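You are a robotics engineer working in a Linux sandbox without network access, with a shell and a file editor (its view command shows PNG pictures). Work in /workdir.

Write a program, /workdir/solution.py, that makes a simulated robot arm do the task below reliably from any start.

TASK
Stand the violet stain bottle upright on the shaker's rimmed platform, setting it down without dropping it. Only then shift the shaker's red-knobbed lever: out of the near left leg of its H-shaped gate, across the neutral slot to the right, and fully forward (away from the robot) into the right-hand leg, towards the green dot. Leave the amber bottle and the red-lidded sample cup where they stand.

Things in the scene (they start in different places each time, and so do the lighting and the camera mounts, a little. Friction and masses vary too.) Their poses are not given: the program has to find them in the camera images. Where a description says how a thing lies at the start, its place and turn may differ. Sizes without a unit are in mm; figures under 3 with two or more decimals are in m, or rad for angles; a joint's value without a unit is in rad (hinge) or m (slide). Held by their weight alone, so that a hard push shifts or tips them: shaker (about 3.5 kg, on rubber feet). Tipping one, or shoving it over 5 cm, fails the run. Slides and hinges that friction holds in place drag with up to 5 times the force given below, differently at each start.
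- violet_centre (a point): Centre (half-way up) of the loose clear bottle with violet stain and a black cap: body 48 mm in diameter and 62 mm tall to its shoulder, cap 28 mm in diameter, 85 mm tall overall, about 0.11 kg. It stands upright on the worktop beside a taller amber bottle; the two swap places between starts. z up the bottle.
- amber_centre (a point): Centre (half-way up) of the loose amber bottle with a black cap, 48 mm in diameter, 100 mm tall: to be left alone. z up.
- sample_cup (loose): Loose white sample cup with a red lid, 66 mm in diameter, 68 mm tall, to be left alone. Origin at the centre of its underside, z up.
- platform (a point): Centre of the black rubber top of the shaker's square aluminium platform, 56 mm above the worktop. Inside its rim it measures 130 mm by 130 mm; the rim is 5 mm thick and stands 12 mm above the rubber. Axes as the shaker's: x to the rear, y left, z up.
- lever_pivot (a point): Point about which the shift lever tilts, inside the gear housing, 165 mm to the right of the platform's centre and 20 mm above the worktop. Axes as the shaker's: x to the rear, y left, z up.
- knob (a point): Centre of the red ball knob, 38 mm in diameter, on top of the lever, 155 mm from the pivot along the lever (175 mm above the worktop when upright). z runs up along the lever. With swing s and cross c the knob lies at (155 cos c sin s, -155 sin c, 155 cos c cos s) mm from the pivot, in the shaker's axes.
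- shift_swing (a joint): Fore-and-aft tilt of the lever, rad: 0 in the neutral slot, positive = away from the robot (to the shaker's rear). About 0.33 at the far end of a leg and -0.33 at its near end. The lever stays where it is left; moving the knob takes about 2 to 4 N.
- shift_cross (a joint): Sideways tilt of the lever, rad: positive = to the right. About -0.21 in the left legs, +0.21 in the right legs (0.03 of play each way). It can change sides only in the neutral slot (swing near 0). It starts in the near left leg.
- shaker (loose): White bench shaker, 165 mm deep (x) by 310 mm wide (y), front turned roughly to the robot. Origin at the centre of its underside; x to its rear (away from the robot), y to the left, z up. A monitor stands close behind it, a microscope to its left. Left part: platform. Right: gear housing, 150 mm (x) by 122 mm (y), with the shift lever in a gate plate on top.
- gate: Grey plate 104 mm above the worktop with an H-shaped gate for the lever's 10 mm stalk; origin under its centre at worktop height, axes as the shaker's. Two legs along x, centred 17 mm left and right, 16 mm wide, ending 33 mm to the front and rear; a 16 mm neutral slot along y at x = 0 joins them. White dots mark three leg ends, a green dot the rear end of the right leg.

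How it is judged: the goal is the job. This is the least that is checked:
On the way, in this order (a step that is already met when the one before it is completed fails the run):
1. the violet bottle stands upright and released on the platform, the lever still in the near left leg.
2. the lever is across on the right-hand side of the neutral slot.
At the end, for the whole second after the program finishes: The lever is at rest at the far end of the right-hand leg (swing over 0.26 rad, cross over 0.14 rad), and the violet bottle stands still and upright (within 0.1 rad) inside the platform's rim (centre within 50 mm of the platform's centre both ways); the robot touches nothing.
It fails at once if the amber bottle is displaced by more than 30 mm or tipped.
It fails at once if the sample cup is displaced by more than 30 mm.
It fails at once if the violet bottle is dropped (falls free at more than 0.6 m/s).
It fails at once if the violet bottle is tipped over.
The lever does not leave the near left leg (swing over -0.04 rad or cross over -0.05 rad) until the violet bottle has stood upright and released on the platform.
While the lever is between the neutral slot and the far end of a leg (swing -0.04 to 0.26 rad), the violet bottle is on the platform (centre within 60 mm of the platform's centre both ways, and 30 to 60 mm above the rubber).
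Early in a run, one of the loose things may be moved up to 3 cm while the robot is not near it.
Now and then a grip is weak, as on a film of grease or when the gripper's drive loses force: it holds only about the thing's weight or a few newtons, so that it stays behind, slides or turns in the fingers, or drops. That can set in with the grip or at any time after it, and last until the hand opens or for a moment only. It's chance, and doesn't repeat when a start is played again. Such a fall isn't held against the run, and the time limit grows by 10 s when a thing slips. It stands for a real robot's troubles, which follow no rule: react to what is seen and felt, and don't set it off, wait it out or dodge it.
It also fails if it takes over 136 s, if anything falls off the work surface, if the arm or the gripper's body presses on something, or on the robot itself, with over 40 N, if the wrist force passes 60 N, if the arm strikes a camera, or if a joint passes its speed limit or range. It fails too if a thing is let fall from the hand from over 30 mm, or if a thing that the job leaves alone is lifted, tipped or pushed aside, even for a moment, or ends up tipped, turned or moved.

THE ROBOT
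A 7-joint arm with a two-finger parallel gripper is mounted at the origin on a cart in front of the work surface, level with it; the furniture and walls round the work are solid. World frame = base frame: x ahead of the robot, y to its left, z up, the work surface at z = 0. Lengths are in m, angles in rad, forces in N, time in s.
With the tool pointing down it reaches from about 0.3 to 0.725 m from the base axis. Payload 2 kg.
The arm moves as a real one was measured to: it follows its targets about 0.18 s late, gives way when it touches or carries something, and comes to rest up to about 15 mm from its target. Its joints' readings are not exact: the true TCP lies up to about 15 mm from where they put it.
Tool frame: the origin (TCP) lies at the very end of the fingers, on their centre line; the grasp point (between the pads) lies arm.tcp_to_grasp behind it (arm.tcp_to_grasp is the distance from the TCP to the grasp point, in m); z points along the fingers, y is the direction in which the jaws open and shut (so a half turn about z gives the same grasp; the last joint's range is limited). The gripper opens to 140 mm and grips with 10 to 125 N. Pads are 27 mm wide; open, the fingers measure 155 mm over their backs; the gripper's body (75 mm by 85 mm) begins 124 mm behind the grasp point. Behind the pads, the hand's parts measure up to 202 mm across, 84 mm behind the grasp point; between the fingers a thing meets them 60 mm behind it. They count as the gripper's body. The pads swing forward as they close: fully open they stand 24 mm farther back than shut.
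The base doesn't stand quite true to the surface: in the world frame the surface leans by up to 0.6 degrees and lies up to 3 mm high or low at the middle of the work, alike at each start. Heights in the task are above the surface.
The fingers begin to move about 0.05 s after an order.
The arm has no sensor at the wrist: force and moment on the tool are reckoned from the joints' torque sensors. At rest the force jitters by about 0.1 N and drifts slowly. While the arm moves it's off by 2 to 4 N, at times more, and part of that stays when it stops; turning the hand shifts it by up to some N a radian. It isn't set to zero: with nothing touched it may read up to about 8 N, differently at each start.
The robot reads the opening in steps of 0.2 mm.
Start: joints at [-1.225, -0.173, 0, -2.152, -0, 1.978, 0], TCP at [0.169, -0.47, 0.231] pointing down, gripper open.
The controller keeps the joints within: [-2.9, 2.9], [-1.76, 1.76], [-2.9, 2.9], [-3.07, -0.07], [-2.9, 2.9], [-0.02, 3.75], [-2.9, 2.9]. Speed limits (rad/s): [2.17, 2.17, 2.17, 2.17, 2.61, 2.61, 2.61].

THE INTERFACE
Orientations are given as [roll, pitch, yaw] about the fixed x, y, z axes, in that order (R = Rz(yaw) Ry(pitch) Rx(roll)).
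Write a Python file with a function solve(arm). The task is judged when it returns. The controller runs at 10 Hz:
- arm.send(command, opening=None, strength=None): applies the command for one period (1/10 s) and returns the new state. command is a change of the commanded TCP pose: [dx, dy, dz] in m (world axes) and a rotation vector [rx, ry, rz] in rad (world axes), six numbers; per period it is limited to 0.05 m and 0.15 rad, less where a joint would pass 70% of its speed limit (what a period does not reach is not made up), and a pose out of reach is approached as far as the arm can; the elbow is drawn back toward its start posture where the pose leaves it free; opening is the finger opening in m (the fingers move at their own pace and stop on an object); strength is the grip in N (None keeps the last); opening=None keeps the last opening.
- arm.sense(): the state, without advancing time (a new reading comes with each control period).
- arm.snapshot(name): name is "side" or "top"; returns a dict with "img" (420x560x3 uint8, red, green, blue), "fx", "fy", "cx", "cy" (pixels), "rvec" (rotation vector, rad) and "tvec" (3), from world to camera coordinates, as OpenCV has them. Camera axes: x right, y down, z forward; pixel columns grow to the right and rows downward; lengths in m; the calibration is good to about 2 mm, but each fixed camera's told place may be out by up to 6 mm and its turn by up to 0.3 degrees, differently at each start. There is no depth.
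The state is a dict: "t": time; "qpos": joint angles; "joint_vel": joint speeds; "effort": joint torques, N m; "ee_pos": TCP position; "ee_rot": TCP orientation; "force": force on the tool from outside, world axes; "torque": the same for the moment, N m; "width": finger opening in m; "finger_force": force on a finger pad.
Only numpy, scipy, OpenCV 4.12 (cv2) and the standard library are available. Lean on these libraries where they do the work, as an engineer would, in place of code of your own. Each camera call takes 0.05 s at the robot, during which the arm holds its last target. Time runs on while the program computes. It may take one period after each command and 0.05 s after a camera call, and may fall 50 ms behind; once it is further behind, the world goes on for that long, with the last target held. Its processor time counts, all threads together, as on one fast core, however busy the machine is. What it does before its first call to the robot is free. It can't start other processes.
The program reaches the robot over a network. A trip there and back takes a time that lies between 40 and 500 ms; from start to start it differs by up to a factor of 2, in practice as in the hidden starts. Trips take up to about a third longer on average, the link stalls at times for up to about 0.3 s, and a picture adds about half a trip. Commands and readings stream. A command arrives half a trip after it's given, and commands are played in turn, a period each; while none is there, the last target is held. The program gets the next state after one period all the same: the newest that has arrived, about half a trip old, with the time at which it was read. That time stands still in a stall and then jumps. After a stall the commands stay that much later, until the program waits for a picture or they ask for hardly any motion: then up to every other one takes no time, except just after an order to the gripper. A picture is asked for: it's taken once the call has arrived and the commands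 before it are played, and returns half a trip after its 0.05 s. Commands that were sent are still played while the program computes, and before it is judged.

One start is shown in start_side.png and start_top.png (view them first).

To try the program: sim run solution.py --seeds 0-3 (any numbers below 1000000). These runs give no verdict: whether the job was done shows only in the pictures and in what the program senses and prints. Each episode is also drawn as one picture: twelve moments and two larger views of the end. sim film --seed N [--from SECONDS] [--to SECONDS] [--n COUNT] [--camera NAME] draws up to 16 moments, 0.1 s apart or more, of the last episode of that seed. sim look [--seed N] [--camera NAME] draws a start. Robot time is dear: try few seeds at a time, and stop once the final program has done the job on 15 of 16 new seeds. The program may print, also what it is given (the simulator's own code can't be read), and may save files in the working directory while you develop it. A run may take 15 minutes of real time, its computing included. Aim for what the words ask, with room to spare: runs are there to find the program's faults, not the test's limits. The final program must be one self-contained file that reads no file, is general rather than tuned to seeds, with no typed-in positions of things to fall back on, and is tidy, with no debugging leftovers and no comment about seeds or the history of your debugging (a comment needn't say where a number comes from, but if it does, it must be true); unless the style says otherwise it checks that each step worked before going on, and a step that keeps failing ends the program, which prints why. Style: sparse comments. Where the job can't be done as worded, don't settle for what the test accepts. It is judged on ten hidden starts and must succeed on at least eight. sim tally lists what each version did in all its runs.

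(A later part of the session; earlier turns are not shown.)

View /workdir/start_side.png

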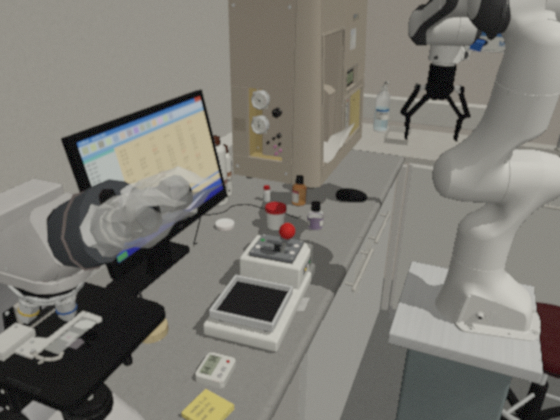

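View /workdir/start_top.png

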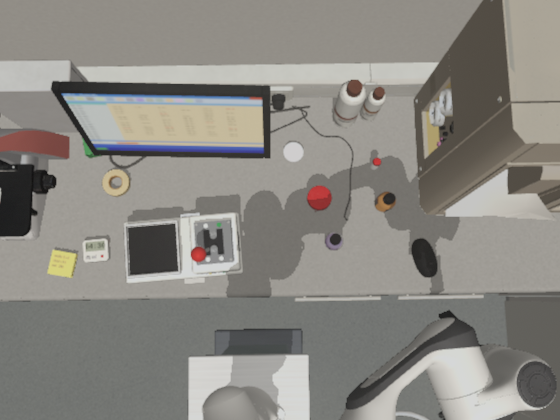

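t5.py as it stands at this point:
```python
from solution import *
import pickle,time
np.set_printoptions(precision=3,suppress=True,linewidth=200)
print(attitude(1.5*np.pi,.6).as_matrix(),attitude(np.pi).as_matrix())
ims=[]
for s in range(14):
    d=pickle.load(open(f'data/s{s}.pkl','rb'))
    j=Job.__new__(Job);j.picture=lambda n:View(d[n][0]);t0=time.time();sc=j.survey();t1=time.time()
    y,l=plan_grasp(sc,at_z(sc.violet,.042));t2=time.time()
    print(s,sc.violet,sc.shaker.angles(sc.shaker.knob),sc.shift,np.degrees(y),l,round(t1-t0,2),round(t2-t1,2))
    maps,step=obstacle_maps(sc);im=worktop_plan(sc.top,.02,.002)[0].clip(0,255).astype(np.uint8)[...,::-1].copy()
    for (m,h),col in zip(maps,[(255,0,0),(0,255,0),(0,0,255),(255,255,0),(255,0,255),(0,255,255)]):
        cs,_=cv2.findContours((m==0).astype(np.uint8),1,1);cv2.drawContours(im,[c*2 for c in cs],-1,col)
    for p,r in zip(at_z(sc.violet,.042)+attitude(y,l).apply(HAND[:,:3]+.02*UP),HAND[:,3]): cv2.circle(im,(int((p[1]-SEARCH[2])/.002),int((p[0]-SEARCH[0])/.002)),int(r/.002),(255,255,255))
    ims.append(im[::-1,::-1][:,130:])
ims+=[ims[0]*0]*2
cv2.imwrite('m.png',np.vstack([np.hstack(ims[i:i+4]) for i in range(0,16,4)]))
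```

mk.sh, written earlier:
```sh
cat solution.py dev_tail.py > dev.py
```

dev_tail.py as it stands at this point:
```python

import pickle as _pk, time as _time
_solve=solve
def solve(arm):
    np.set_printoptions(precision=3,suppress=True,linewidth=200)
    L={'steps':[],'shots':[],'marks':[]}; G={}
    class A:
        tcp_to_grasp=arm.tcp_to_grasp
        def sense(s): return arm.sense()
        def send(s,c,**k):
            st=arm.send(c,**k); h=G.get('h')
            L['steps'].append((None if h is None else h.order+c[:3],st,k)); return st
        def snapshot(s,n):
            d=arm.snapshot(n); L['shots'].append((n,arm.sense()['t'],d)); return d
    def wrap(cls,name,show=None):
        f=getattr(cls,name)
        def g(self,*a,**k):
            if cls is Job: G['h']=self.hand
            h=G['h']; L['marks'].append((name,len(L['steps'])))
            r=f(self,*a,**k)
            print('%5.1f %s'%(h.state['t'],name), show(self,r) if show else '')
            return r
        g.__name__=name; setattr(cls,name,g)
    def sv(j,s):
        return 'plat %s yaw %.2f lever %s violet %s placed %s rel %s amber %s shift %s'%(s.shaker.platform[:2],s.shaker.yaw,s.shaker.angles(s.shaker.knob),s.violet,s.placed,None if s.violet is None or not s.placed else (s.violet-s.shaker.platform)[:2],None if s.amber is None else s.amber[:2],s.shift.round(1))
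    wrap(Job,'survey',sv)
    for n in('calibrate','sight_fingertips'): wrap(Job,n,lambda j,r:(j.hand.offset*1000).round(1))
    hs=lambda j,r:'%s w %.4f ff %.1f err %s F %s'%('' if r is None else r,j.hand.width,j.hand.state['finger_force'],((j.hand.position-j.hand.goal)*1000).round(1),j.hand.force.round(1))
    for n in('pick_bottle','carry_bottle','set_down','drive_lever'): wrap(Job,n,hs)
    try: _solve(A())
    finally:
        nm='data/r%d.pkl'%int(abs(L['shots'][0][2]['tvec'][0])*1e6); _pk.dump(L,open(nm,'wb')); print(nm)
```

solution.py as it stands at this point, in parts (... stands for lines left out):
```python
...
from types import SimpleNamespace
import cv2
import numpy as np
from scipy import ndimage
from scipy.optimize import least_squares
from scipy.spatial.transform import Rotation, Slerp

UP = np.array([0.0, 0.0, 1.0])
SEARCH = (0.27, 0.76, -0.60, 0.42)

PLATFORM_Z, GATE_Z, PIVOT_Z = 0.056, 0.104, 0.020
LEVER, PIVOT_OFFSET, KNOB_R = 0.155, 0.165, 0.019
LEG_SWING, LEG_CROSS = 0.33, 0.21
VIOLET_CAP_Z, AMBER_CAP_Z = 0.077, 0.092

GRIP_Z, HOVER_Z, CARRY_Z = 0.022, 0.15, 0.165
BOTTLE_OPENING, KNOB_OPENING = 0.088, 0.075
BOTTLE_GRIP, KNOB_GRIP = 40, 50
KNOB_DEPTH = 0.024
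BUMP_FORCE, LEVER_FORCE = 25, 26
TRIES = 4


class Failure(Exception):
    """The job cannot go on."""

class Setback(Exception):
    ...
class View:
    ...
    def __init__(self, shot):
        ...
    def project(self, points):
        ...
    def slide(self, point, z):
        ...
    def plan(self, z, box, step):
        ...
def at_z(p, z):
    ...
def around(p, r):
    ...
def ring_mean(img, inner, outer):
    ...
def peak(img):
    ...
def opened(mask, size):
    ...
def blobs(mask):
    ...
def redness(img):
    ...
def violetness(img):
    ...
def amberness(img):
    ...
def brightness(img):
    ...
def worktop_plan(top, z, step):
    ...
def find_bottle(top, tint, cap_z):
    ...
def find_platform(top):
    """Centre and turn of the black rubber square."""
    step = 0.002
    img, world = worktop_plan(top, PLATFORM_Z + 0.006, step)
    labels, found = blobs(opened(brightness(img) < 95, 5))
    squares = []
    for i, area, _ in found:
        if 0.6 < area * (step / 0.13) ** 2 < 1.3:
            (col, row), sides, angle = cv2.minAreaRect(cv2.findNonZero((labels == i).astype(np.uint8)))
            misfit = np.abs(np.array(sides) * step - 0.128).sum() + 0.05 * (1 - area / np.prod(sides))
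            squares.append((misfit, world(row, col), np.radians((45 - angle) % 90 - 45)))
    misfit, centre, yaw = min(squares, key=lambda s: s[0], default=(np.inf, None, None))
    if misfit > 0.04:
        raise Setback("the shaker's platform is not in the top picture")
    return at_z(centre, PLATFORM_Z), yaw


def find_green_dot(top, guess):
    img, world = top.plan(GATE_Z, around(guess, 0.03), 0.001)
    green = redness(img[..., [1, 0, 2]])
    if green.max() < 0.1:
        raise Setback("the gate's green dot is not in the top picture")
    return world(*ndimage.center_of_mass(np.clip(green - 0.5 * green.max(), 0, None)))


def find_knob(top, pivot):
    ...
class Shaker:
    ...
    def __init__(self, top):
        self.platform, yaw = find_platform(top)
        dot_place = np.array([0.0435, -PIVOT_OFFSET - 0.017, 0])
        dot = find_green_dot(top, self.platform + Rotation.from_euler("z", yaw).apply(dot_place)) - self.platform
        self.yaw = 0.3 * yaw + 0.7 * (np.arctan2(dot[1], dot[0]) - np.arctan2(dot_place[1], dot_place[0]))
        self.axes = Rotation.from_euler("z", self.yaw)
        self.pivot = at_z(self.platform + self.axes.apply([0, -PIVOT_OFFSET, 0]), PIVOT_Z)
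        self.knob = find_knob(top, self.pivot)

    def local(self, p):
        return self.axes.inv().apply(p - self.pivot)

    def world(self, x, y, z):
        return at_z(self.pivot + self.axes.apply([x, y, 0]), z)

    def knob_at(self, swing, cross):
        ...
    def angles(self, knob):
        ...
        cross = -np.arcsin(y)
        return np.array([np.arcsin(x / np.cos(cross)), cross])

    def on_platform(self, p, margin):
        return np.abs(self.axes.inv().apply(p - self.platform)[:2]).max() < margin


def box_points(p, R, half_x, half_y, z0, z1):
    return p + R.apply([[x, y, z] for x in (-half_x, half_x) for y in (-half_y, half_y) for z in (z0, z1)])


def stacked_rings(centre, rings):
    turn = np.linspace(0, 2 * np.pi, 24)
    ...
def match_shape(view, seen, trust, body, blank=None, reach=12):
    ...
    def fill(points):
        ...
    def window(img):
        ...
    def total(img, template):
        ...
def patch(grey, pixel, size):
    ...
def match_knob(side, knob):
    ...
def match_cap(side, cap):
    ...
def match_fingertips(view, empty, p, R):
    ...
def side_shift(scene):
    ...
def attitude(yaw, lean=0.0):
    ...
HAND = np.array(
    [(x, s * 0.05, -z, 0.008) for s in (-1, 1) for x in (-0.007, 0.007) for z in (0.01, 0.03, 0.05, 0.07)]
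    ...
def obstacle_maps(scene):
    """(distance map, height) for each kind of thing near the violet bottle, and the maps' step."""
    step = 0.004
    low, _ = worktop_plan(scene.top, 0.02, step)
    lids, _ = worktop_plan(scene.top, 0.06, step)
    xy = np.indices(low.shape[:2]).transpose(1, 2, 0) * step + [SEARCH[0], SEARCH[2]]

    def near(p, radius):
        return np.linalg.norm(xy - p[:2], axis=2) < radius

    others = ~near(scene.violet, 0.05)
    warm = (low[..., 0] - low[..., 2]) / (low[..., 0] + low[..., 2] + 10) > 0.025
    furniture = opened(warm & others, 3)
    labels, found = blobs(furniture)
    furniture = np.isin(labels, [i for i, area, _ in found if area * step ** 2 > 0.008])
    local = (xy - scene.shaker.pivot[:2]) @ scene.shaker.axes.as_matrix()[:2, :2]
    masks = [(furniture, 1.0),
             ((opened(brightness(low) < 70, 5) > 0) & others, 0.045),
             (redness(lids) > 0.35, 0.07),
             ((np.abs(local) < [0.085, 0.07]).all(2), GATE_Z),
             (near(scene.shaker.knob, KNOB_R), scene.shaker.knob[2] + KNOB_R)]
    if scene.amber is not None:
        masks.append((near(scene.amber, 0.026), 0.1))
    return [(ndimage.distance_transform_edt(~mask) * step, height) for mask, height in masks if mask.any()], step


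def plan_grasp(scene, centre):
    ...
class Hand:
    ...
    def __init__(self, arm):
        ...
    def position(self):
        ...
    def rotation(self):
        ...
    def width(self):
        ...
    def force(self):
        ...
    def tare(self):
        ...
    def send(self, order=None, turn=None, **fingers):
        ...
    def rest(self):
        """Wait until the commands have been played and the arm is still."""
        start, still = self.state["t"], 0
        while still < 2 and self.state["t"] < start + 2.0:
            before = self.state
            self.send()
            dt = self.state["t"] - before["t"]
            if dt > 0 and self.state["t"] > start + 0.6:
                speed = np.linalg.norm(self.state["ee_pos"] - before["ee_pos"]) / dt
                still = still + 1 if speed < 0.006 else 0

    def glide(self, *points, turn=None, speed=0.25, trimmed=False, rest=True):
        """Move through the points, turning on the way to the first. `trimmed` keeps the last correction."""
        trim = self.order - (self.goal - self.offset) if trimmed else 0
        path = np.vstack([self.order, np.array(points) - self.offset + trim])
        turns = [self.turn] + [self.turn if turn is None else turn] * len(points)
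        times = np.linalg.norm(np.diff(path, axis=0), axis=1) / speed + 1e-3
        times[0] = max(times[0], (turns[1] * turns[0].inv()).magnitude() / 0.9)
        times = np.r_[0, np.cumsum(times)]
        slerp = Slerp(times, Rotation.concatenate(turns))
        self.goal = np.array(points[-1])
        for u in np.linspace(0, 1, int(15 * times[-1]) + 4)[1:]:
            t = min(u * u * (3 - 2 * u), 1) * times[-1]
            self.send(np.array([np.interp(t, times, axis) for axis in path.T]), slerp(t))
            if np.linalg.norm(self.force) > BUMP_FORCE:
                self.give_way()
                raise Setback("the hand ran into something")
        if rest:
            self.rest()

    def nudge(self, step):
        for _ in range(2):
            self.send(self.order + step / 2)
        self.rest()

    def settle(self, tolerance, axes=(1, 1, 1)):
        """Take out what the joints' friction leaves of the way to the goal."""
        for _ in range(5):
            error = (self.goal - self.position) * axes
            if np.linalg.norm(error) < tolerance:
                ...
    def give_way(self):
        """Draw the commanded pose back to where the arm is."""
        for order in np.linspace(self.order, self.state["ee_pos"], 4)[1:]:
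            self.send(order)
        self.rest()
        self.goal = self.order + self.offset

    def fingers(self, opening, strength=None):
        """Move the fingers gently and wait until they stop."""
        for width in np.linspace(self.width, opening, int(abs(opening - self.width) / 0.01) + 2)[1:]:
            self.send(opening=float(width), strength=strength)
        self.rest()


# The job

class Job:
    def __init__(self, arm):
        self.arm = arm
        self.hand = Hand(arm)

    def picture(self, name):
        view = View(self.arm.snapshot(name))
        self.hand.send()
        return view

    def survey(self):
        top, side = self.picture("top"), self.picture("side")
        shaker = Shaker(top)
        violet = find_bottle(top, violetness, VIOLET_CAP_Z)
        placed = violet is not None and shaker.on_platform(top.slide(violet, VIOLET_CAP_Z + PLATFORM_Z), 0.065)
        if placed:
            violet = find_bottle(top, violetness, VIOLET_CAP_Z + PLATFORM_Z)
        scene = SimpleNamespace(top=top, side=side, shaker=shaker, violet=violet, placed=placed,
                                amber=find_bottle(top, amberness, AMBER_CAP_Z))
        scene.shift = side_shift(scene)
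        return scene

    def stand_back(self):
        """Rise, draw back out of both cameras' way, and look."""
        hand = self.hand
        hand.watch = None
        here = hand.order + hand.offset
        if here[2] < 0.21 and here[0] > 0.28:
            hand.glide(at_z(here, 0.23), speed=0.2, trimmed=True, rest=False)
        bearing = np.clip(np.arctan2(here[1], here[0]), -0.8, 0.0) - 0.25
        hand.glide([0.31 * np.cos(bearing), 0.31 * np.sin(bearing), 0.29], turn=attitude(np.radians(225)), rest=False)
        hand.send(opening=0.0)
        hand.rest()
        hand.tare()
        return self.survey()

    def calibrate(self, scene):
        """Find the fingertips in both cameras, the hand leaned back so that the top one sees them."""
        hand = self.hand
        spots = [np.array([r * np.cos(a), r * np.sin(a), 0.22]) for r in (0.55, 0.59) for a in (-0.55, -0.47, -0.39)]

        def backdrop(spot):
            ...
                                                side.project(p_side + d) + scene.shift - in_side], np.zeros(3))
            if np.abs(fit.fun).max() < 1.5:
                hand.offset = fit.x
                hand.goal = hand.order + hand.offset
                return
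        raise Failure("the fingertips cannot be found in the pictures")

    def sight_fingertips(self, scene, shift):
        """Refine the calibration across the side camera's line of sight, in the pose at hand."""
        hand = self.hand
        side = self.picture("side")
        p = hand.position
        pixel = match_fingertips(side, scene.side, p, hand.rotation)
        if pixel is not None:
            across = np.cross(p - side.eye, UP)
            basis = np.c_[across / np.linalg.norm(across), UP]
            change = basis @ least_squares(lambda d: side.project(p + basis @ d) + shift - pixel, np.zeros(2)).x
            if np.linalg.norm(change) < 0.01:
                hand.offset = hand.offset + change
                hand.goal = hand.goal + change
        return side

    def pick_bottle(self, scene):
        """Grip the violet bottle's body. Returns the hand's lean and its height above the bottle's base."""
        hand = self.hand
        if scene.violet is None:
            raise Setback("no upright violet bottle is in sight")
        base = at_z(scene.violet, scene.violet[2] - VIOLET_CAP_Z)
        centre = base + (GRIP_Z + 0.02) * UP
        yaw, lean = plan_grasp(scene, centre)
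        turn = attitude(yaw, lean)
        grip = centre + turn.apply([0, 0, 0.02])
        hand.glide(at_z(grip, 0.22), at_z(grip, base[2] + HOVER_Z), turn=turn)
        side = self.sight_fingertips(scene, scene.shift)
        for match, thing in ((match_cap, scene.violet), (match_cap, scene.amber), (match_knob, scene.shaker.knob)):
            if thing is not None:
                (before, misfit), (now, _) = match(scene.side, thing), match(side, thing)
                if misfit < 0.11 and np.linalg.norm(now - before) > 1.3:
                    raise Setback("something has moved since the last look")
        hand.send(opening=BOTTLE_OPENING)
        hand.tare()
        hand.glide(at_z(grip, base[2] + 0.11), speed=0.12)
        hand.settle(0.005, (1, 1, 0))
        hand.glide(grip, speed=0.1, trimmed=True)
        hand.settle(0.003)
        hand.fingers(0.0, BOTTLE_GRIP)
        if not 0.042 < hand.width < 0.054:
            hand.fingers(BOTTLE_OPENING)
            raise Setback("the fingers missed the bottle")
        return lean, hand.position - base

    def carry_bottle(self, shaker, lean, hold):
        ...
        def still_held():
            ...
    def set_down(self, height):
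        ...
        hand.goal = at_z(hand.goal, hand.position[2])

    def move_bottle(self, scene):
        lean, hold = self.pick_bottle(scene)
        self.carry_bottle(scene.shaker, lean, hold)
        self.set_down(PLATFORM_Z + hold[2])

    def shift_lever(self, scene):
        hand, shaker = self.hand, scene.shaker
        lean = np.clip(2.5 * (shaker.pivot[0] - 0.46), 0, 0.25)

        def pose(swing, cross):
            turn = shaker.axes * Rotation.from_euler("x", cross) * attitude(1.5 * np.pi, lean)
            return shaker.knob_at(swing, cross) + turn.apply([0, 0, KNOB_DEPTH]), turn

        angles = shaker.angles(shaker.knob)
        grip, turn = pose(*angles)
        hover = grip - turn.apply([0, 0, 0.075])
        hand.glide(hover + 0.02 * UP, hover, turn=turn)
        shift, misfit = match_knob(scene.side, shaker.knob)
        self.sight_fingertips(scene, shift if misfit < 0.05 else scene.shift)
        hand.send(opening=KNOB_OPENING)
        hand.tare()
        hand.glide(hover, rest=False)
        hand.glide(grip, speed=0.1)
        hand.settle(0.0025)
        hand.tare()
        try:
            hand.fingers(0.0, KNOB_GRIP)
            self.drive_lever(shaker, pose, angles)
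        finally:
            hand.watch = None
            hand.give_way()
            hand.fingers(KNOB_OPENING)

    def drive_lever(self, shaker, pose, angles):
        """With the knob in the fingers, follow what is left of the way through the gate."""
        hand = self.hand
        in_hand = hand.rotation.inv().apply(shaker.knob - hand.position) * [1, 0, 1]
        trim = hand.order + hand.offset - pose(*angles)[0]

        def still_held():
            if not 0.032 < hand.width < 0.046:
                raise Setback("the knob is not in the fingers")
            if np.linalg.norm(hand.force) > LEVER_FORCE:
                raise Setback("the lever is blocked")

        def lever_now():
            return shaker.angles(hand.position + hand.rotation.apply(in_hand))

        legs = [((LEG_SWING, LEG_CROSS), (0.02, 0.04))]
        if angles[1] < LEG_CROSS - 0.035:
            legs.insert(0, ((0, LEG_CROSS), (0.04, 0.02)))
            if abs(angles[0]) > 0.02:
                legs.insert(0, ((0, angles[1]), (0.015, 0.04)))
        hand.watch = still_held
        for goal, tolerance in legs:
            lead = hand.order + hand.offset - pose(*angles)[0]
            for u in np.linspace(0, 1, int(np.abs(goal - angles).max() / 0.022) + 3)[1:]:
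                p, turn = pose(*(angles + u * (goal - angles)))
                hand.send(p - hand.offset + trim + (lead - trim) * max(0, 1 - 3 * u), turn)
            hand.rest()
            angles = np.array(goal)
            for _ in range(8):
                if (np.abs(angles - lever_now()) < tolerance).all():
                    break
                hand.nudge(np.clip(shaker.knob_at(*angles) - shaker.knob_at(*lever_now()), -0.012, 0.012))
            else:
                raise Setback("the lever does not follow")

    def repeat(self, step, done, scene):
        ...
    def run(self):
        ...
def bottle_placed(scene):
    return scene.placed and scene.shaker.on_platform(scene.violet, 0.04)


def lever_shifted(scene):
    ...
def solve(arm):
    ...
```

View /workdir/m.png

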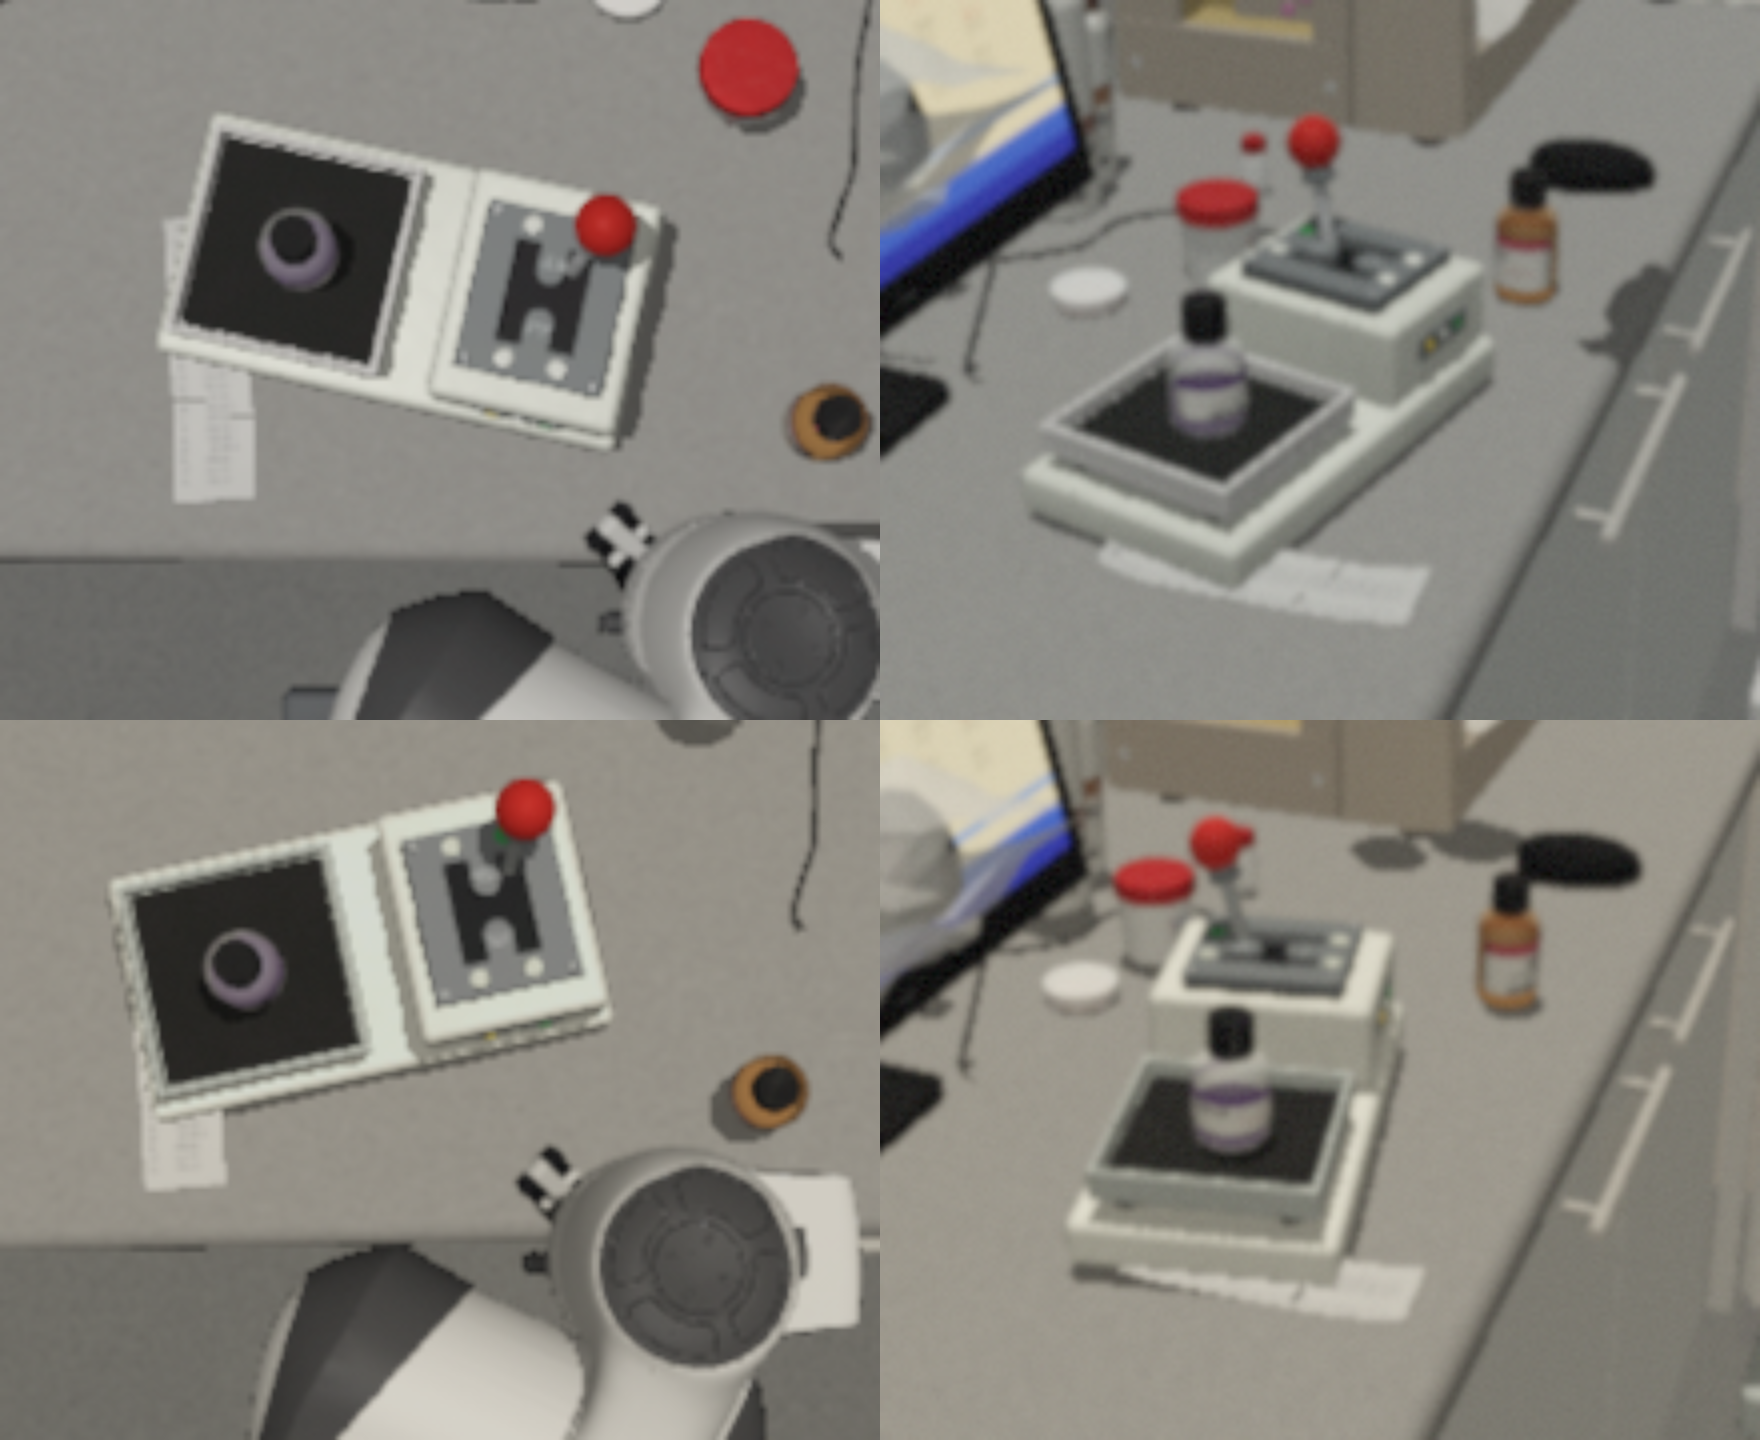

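```bash
cd /workdir; python3 - <<'E'
s=open('solution.py').read()
def rep(a,b):
    global s
    assert s.count(a)==1,a
    s=s.replace(a,b)
def between(a,b,new):
    global s
    i=s.index(a);j=s.index(b,i);s=s[:i]+new+s[j:]
rep('''GRIP_Z, HOVER_Z''','''HOUSING = np.array([0.075, 0.061])
GREEN_DOT = np.array([0.0435, -0.017, 0.0])

LOOKOUT = np.array([0.24, -0.2, 0.29])
GRIP_Z, HOVER_Z''')
rep("VIOLET_CAP_Z, AMBER_CAP_Z = 0.077, 0.092\n\n","VIOLET_CAP_Z, AMBER_CAP_Z = 0.077, 0.092\n")
rep("BUMP_FORCE, LEVER_FORCE = 25, 26","BUMP_FORCE, LEVER_FORCE = 22, 26")
rep('''    if green.max() < 0.1:
        raise Setback("the gate's green dot is not in the top picture")
''','''    if green.max() < 0.1:
        return None
''')
between("        self.platform, yaw = find_platform(top)","    def local(",'''        self.platform, yaw = find_platform(top)
        self.set_yaw(yaw)
        self.knob = find_knob(top, self.pivot)
        expected = self.world(*GREEN_DOT[:2], GATE_Z)
        # With the lever forward, the knob hides the dot.
        dot = find_green_dot(top, expected) if self.local(self.knob)[0] < 0.005 else None
        if dot is not None:
            seen, meant = dot - self.platform, expected - self.platform
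            self.set_yaw(yaw + 0.7 * (np.arctan2(seen[1], seen[0]) - np.arctan2(meant[1], meant[0])))

    def set_yaw(self, yaw):
        self.axes = Rotation.from_euler("z", yaw)
        self.pivot = at_z(self.platform + self.axes.apply([0, -PIVOT_OFFSET, 0]), PIVOT_Z)

''')
rep('''def box_points(''','''def find_violet(top, shaker):
    """The violet bottle's cap if the bottle stands upright, on the worktop or on the shaker, else None."""
    cap = find_bottle(top, violetness, VIOLET_CAP_Z)
    if cap is None:
        return None
    if shaker.on_platform(top.slide(cap, PLATFORM_Z + VIOLET_CAP_Z), 0.065):
        cap = top.slide(cap, PLATFORM_Z + VIOLET_CAP_Z)
    elif (np.abs(shaker.local(top.slide(cap, GATE_Z + VIOLET_CAP_Z))[:2]) < HOUSING).all():
        cap = top.slide(cap, GATE_Z + VIOLET_CAP_Z)
    img, world = worktop_plan(top, cap[2] - 0.035, 0.002)
    labels, found = blobs(cv2.blur(violetness(img), (3, 3)) > 0.04)
    parts = [(area, world(*centre)) for _, area, centre in found if np.linalg.norm((world(*centre) - cap)[:2]) < 0.06]
    if not parts:
        return None
    areas, centres = zip(*parts)
    return cap if np.linalg.norm((np.average(centres, axis=0, weights=areas) - cap)[:2]) < 0.02 else None


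def box_points('''.replace("labels, found","_, found"))
rep("(np.abs(local) < [0.085, 0.07])","(np.abs(local) < HOUSING + 0.01)")
rep('''            if dt > 0 and self.state["t"] > start + 0.6:
                speed = np.linalg.norm(self.state["ee_pos"] - before["ee_pos"]) / dt
                still = still + 1 if speed < 0.006 else 0
''','''            if dt > 0 and self.state["t"] > start + 0.7:
                moved = np.linalg.norm(self.state["ee_pos"] - before["ee_pos"]) + abs(self.width - before["width"]) / 2
                still = still + 1 if moved / dt < 0.006 else 0
''')
rep('''        self.goal = np.array(points[-1])
''','')
rep('''            self.send(np.array([np.interp(t, times, axis) for axis in path.T]), slerp(t))
''','''            order = np.array([np.interp(t, times, axis) for axis in path.T])
            self.goal = order + self.offset - trim
            self.send(order, slerp(t))
''')
rep('''    def nudge(self, step):
        for _ in range(2):
            self.send(self.order + step / 2)
        self.rest()
''','''    def nudge(self, step, rest=True):
        count = 2 + int(np.linalg.norm(step) / 0.008)
        for _ in range(count):
            self.send(self.order + step / count)
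        if rest:
            self.rest()
''')
rep('''        for order in np.linspace(self.order, self.state["ee_pos"], 4)[1:]:
            self.send(order)
        self.rest()
        self.goal''','''        self.nudge(self.state["ee_pos"] - self.order)
        self.goal''')
rep('''            self.send(opening=float(width), strength=strength)
        self.rest()
''','''            self.send(opening=float(width), strength=strength)
        self.rest()

    def grip(self, size, opening, strength):
        """Close on a thing of the given size, taking hold afresh if the grip is weak."""
        for _ in range(TRIES):
            self.fingers(size - 0.02, strength)
            self.send(opening=0.0)
            if abs(self.width - size) > 0.007:
                self.fingers(opening)
                raise Setback("the fingers missed")
            if self.state["finger_force"] > strength / 2:
                return
            self.fingers(size + 0.015)
        self.fingers(opening)
        raise Setback("the grip stays weak")
''')
rep('''        self.hand = Hand(arm)
''','''        self.hand = Hand(arm)
        self.disturbed = False
''')
between("        violet = find_bottle(top, violetness, VIOLET_CAP_Z)\n        placed","        scene.shift =",'''        scene = SimpleNamespace(top=top, side=side, shaker=shaker, violet=find_violet(top, shaker),
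                                amber=find_bottle(top, amberness, AMBER_CAP_Z))
''')
between("        if here[2] < 0.21 and","        hand.tare()\n        return self.survey()",'''        hand.tare()
        if here[2] < 0.21:
            hand.goal = here
            hand.glide(at_z(here, 0.23), rest=False)
        hand.glide(LOOKOUT, turn=attitude(np.radians(225)), speed=0.3, rest=False)
        hand.send(opening=0.0)
        hand.rest()
''')
rep("            hand.goal = here\n","")
between("    def pick_bottle(","    def shift_lever(",'''    def check_unmoved(self, scene, side):
        """Call for one new look if the side picture shows that something has been moved."""
        tips = side.project(self.hand.position)
        for match, thing in ((match_cap, scene.violet), (match_cap, scene.amber), (match_knob, scene.shaker.knob)):
            if thing is None or self.disturbed:
                continue
            aside, below = side.project(thing) - tips
            if abs(aside) < 25 and below < 9:
                continue
            (before, misfit), (now, _) = match(scene.side, thing), match(side, thing)
            if misfit < 0.15 and np.linalg.norm(now - before) > 1.3:
                self.disturbed = True
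                raise Setback("something has moved since the last look")

    def pick_bottle(self, scene):
        """Grip the violet bottle's body. Returns the hand's lean and its place from the bottle's base."""
        hand = self.hand
        if scene.violet is None:
            raise Setback("no upright violet bottle is in sight")
        base = scene.violet - VIOLET_CAP_Z * UP
        centre = base + (GRIP_Z + 0.02) * UP
        yaw, lean = plan_grasp(scene, centre)
        turn = attitude(yaw, lean)
        grip = centre + turn.apply([0, 0, 0.02])
        hand.glide(at_z(grip, base[2] + HOVER_Z + 0.06), at_z(grip, base[2] + HOVER_Z), turn=turn)
        side = self.sight_fingertips(scene, match_cap(scene.side, scene.violet))
        self.check_unmoved(scene, side)
        hand.send(opening=BOTTLE_OPENING)
        hand.tare()
        hand.glide(at_z(grip, base[2] + 0.115), speed=0.12)
        hand.settle(0.004, (1, 1, 0))
        hand.glide(grip, speed=0.12, trimmed=True)
        hand.settle(0.003)
        hand.grip(0.047, BOTTLE_OPENING, BOTTLE_GRIP)
        return lean, hand.position - base

    def carry_bottle(self, shaker, lean, hold):
        """Carry the bottle low over the gate, behind the knob, to above the platform."""
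        hand = self.hand
        turn = attitude(np.radians(250), lean)
        ahead = at_z((turn * hand.rotation.inv()).apply(hold), 0)
        lane = shaker.local(shaker.knob)[0] + 0.075

        def travel(z):
            left = shaker.local(hand.goal)[1]
            route = [shaker.world(lane, y, z) for y in (-0.04, 0.08) if y > left] + [at_z(shaker.platform, z)]
            hand.glide(*(p + ahead for p in route), turn=turn)

        try:
            hand.watch = self.expect_width(0.04)
            travel(CARRY_Z)
        except Setback:
            if hand.width < 0.015:
                raise
            print("The bottle has slid in the fingers: carrying it higher.")
            hand.watch = self.expect_width(0.015)
            hand.glide(at_z(hand.goal, CARRY_Z + 0.06), rest=False)
            travel(CARRY_Z + 0.06)

    def expect_width(self, least, force=0):
        def watch():
            if self.hand.width < least:
                raise Setback("the bottle slipped")
            if self.hand.state["finger_force"] < force:
                raise Setback("the grip on the bottle went weak")
        return watch

    def set_down(self, spot):
        """Lower the bottle until it is borne, and let go. `spot` is where the fingertips should then be."""
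        hand = self.hand
        hand.watch = self.expect_width(0.015)
        by_cap = hand.width < 0.04
        hand.glide(spot + (0.07 if by_cap else 0.025) * UP, speed=0.1)
        hand.settle(0.006, (1, 1, 0))
        hand.tare()
        lowest = spot[2] - 0.025 - hand.offset[2]
        pressed = hand.state["ee_pos"][2] - hand.order[2]
        while pressed < 0.007 and hand.order[2] > lowest:
            hand.send(hand.order - 0.002 * UP)
            if hand.force[2] > 3.5 or hand.order[2] <= lowest:
                hand.rest()
                pressed = hand.state["ee_pos"][2] - hand.order[2]
        hand.watch = None
        hand.nudge(max(pressed - 0.005, 0) * UP, rest=False)
        hand.fingers(0.08)

    def move_bottle(self, scene):
        hand = self.hand
        lean, hold = self.pick_bottle(scene)
        start = hand.position
        try:
            hand.watch = self.expect_width(0.04, BOTTLE_GRIP / 2)
            hand.glide(at_z(hand.goal, CARRY_Z), speed=0.15, trimmed=True)
        except Setback:
            hand.watch = None
            hand.rest()
            if hand.width > 0.015:
                self.set_down(start)
            raise
        self.carry_bottle(scene.shaker, lean, hold)
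        self.set_down(at_z(hand.goal, PLATFORM_Z + hold[2]))

''')
rep('''    def sight_fingertips(self, scene, shift):
        """Refine the calibration across the side camera's line of sight, in the pose at hand."""
        hand = self.hand
''','''    def sight_fingertips(self, scene, landmark):
        """Refine the calibration across the side camera's line of sight, against the match of a thing close by."""
        hand = self.hand
        shift = landmark[0] if landmark[1] < 0.05 else scene.shift
''')
rep('''        shift, misfit = match_knob(scene.side, shaker.knob)
        self.sight_fingertips(scene, shift if misfit < 0.05 else scene.shift)
''','''        self.sight_fingertips(scene, match_knob(scene.side, shaker.knob))
''')
rep('''        try:
            hand.fingers(0.0, KNOB_GRIP)
''','''        hand.grip(2 * KNOB_R - 0.002, KNOB_OPENING, KNOB_GRIP)
        try:
''')
rep('''            if not 0.032 < hand.width < 0.046:
                raise Setback("the knob is not in the fingers")
''','''            if not 0.032 < hand.width < 0.043 or hand.state["finger_force"] < KNOB_GRIP / 3:
                raise Setback("the knob is slipping")
''')
rep('''                hand.nudge(np.clip(shaker.knob_at(*angles) - shaker.knob_at(*lever_now()), -0.012, 0.012))
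            else:
                raise Setback("the lever does not follow")
''','''                hand.nudge(np.clip(shaker.knob_at(*angles) - shaker.knob_at(*lever_now()), -0.02, 0.02))
            else:
                raise Setback("the lever does not follow")
        hand.nudge(shaker.knob_at(LEG_SWING + 0.045, LEG_CROSS) - shaker.knob_at(LEG_SWING, LEG_CROSS))
''')
rep("legs = [((LEG_SWING, LEG_CROSS), (0.02, 0.04))]","legs = [((LEG_SWING, LEG_CROSS), (0.03, 0.045))]")
rep("for _ in range(8):","for _ in range(6):")
rep("return scene.placed and scene","return scene.violet is not None and scene")
open('solution.py','w').write(s)
d=open('dev_tail.py').read()
d=d.replace("s.shaker.yaw","s.shaker.axes.as_rotvec()[2]").replace("s.placed","bottle_placed(s)")
d=d.replace("    try: _solve","    wrap(Hand,'grip',lambda h,r:'w %.4f ff %.0f'%(h.width,h.state['finger_force']))\n    try: _solve")
d=d.replace("print(nm)","print(nm,'weak at',[round(float(s['t']),1) for _,s,_ in L['steps'] if 0<s['finger_force']<20][::3])")
open('dev_tail.py','w').write(d)
E
python3 t5.py | tail -14 | cut -c1-50; sh mk.sh; sim run dev.py --seeds 3,9,12,13
```

```text
0 [ 0.567 -0.378  0.077] [-0.291 -0.199] [0.894 4.
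1 [ 0.507 -0.332  0.077] [-0.272 -0.21 ] [ 0.107 -
2 [ 0.511 -0.341  0.077] [-0.239 -0.188] [-1.283  
3 [ 0.58  -0.411  0.077] [-0.176 -0.209] [-0.475 -
4 [ 0.49  -0.361  0.077] [-0.178 -0.206] [-2.83   
5 [ 0.372 -0.249  0.077] [-0.275 -0.203] [-0.57   
6 [ 0.415 -0.246  0.077] [-0.296 -0.228] [-0.097  
7 [ 0.577 -0.361  0.077] [-0.291 -0.207] [-0.628  
8 [ 0.399 -0.302  0.077] [-0.285 -0.21 ] [ 1.002 -
9 [ 0.44  -0.15   0.077] [-0.203 -0.197] [-0.172  
10 [ 0.575 -0.366  0.077] [-0.191 -0.217] [-1.063 
11 [ 0.484 -0.204  0.077] [-0.279 -0.21 ] [-6.904 
12 [ 0.53  -0.412  0.077] [-0.181 -0.202] [-1.483 
13 [ 0.467 -0.305  0.077] [-0.206 -0.2  ] [2.676 0
seed 3: ran (79.36 s, 0.15 s of it while the program computed)
  peaks (forces smoothed over 0.04 s; joint_speed as a share of its limit): {'wrist_N': 12.0, 'joint_speed': 0.37}
  printed:
      1.5 survey plat [0.557 0.122] yaw 0.04 lever [-0.176 -0.209] violet [ 0.58  -0.411  0.077] placed False rel None amber [ 0.365 -0.293] shift [-0.6 -0.3]
      7.3 calibrate [-3.1  2.4  1.2]
     12.1 survey plat [0.557 0.122] yaw 0.04 lever [-0.176 -0.21 ] violet [ 0.56  -0.411  0.077] placed False rel None amber [ 0.365 -0.293] shift [-0.4 -0.1]
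     17.0 sight_fingertips [-0.   3.5  0.9]
     23.7 grip w 0.0450 ff 41
     23.7 pick_bottle (np.float64(0.14), array([-0.001, -0.002,  0.024])) w 0.0450 ff 40.9 err [0.2 0.4 2. ] F [0.5 1.2 1. ]
     31.6 carry_bottle  w 0.0450 ff 40.7 err [ 3.8 -0.4 -4.4] F [-0.6  1.5 -1.5]
     38.2 set_down  w 0.0799 ff 0.0 err [ -0.    1.6 -29.4] F [ 0.2 -0.1  1.5]
     45.2 survey plat [0.557 0.122] yaw 0.04 lever [-0.177 -0.21 ] violet [0.55  0.118 0.133] placed True rel [-0.007 -0.004] amber [ 0.365 -0.293] shift [-1.6  1.2]
     49.5 sight_fingertips [-8.9 -0.5  2.4]
     53.8 grip w 0.0353 ff 49
     68.9 drive_lever  w 0.0353 ff 50.3 err [ 77.6 -48.1  -4. ] F [-10.1   0.9   7.7]
     77.6 survey plat [0.557 0.122] yaw 0.04 lever [0.332 0.17 ] violet [0.55  0.118 0.133] placed True rel [-0.007 -0.004] amber [ 0.365 -0.293] shift [-1.8  1.8]
    Done: the bottle stands on the platform and the lever is at the green dot.
    data/r65053.pkl weak at [53.1]
seed 9: ran (79.22 s, 0.17 s of it while the program computed)
  peaks (forces smoothed over 0.04 s; joint_speed as a share of its limit): {'wrist_N': 13.54, 'joint_speed': 0.4}
  printed:
      1.6 survey plat [0.507 0.144] yaw 0.12 lever [-0.203 -0.197] violet [ 0.44  -0.15   0.077] placed False rel None amber [ 0.561 -0.386] shift [-0.2  5.4]
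      7.4 calibrate [ 4.2 10.   0.5]
     12.4 survey plat [0.507 0.145] yaw 0.12 lever [-0.204 -0.196] violet [ 0.427 -0.13   0.077] placed False rel None amber [ 0.561 -0.386] shift [-0.2  5.4]
     16.8 sight_fingertips [2.5 9.5 2.8]
     23.6 grip w 0.0453 ff 40
     23.6 pick_bottle (np.float64(0.0), array([ 0.   , -0.   ,  0.023])) w 0.0453 ff 39.6 err [ 0.4 -0.   1.5] F [-2.2  2.   2.9]
     31.3 carry_bottle  w 0.0453 ff 39.6 err [ 4.2  1.7 -4.5] F [ 0.1  4.7 -1.7]
     37.9 set_down  w 0.0799 ff 0.0 err [  0.    1.2 -26.4] F [-1.   3.3  1.5]
     45.1 survey plat [0.507 0.145] yaw 0.12 lever [-0.204 -0.196] violet [0.503 0.142 0.133] placed True rel [-0.004 -0.002] amber [ 0.561 -0.386] shift [-0.2  6.5]
     49.2 sight_fingertips [ 0.   8.5 -4.3]
     54.6 grip w 0.0351 ff 49
     68.8 drive_lever  w 0.0351 ff 50.5 err [ 86.6 -41.1  -6.1] F [-8.5 -0.8  8.9]
     77.4 survey plat [0.507 0.145] yaw 0.11 lever [0.319 0.188] violet [0.503 0.142 0.133] placed True rel [-0.004 -0.002] amber [ 0.561 -0.386] shift [-0.2  6.3]
    Done: the bottle stands on the platform and the lever is at the green dot.
    data/r59691.pkl weak at [22.9]
seed 12: ran (75.68 s, 0.23 s of it while the program computed)
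  peaks (forces smoothed over 0.04 s; joint_speed as a share of its limit): {'wrist_N': 13.31, 'joint_speed': 0.37}
  printed:
      1.2 survey plat [0.504 0.169] yaw -0.14 lever [-0.181 -0.202] violet [ 0.53  -0.412  0.077] placed False rel None amber [ 0.429 -0.305] shift [-1.5  0.4]
      6.5 calibrate [-3.5 11.8  0.1]
     10.8 survey plat [0.504 0.169] yaw -0.14 lever [-0.181 -0.202] violet [ 0.55  -0.403  0.077] placed False rel None amber [ 0.429 -0.305] shift [-1.5  0.3]
     15.3 sight_fingertips [-1.9 12.3  0. ]
     22.1 grip w 0.0448 ff 40
     22.1 pick_bottle (np.float64(0.14), array([-0.001, -0.002,  0.024])) w 0.0448 ff 39.9 err [0.3 0.4 1.8] F [0.6 1.  1.3]
     29.8 carry_bottle  w 0.0448 ff 39.7 err [ 1.2  3.8 -4. ] F [-0.3 -0.9 -2.3]
     36.2 set_down  w 0.0799 ff 0.0 err [  0.2   1.3 -29.4] F [1.6 1.1 0.9]
     42.6 survey plat [0.504 0.169] yaw -0.14 lever [-0.181 -0.202] violet [0.502 0.162 0.133] placed True rel [-0.002 -0.007] amber [ 0.429 -0.305] shift [-1.1  0.2]
     46.6 sight_fingertips [-6.3 10.6 -2.4]
     52.0 grip w 0.0351 ff 49
     65.4 drive_lever  w 0.0351 ff 50.6 err [ 70.4 -61.6  -6.8] F [-8.8  2.9  9.8]
     74.0 survey plat [0.504 0.169] yaw -0.14 lever [0.309 0.177] violet [0.502 0.162 0.133] placed True rel [-0.002 -0.007] amber [ 0.429 -0.305] shift [-1.3  1.5]
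    Done: the bottle stands on the platform and the lever is at the green dot.
    data/r89981.pkl weak at [51.2]
seed 13: ran (77.3 s, 0.19 s of it while the program computed)
  peaks (forces smoothed over 0.04 s; joint_speed as a share of its limit): {'wrist_N': 10.97, 'joint_speed': 0.34}
  printed:
      1.6 survey plat [0.461 0.23 ] yaw -0.10 lever [-0.206 -0.2  ] violet [ 0.467 -0.305  0.077] placed False rel None amber [ 0.416 -0.248] shift [2.7 0.7]
      7.6 calibrate [ 1.2  8.5 -2.1]
     12.7 survey plat [0.476 0.209] yaw -0.11 lever [-0.207 -0.199] violet [ 0.467 -0.305  0.077] placed False rel None amber [ 0.416 -0.248] shift [2.7 0.6]
     16.9 sight_fingertips [4.2 9.3 1.8]
     23.7 grip w 0.0455 ff 40
     23.7 pick_bottle (np.float64(0.0), array([ 0.001, -0.001,  0.025])) w 0.0455 ff 39.8 err [ 0.7 -0.6  2.9] F [-0.3  0.6  2.8]
     30.6 carry_bottle  w 0.0455 ff 39.6 err [-3.3 -5.1 -2.4] F [ 0.8 -2.3 -0.9]
     37.2 set_down  w 0.0799 ff 0.0 err [  0.2   2.8 -27.9] F [-2.3  0.7 -0.7]
     44.6 survey plat [0.476 0.209] yaw -0.11 lever [-0.207 -0.199] violet [0.473 0.205 0.133] placed True rel [-0.003 -0.004] amber [ 0.416 -0.248] shift [2.9 0.3]
     48.9 sight_fingertips [-1.6  7.2 -3.1]
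     54.4 grip w 0.0351 ff 49
     66.2 drive_lever  w 0.0351 ff 50.0 err [ 75.5 -61.9  -6. ] F [-7.6 -0.9  7.7]
     75.5 survey plat [0.476 0.209] yaw -0.11 lever [0.328 0.197] violet [0.473 0.205 0.133] placed True rel [-0.003 -0.004] amber [ 0.416 -0.248] shift [2.8 2.3]
    Done: the bottle stands on the platform and the lever is at the green dot.
    data/r52432.pkl weak at [23.0]
seed 3 drawn, picture: /workdir/pics/film_24_3.png
seed 9 drawn, picture: /workdir/pics/film_24_9.png
seed 12 drawn, picture: /workdir/pics/film_24_12.png
seed 13 drawn, picture: /workdir/pics/film_24_13.png
4 run
```

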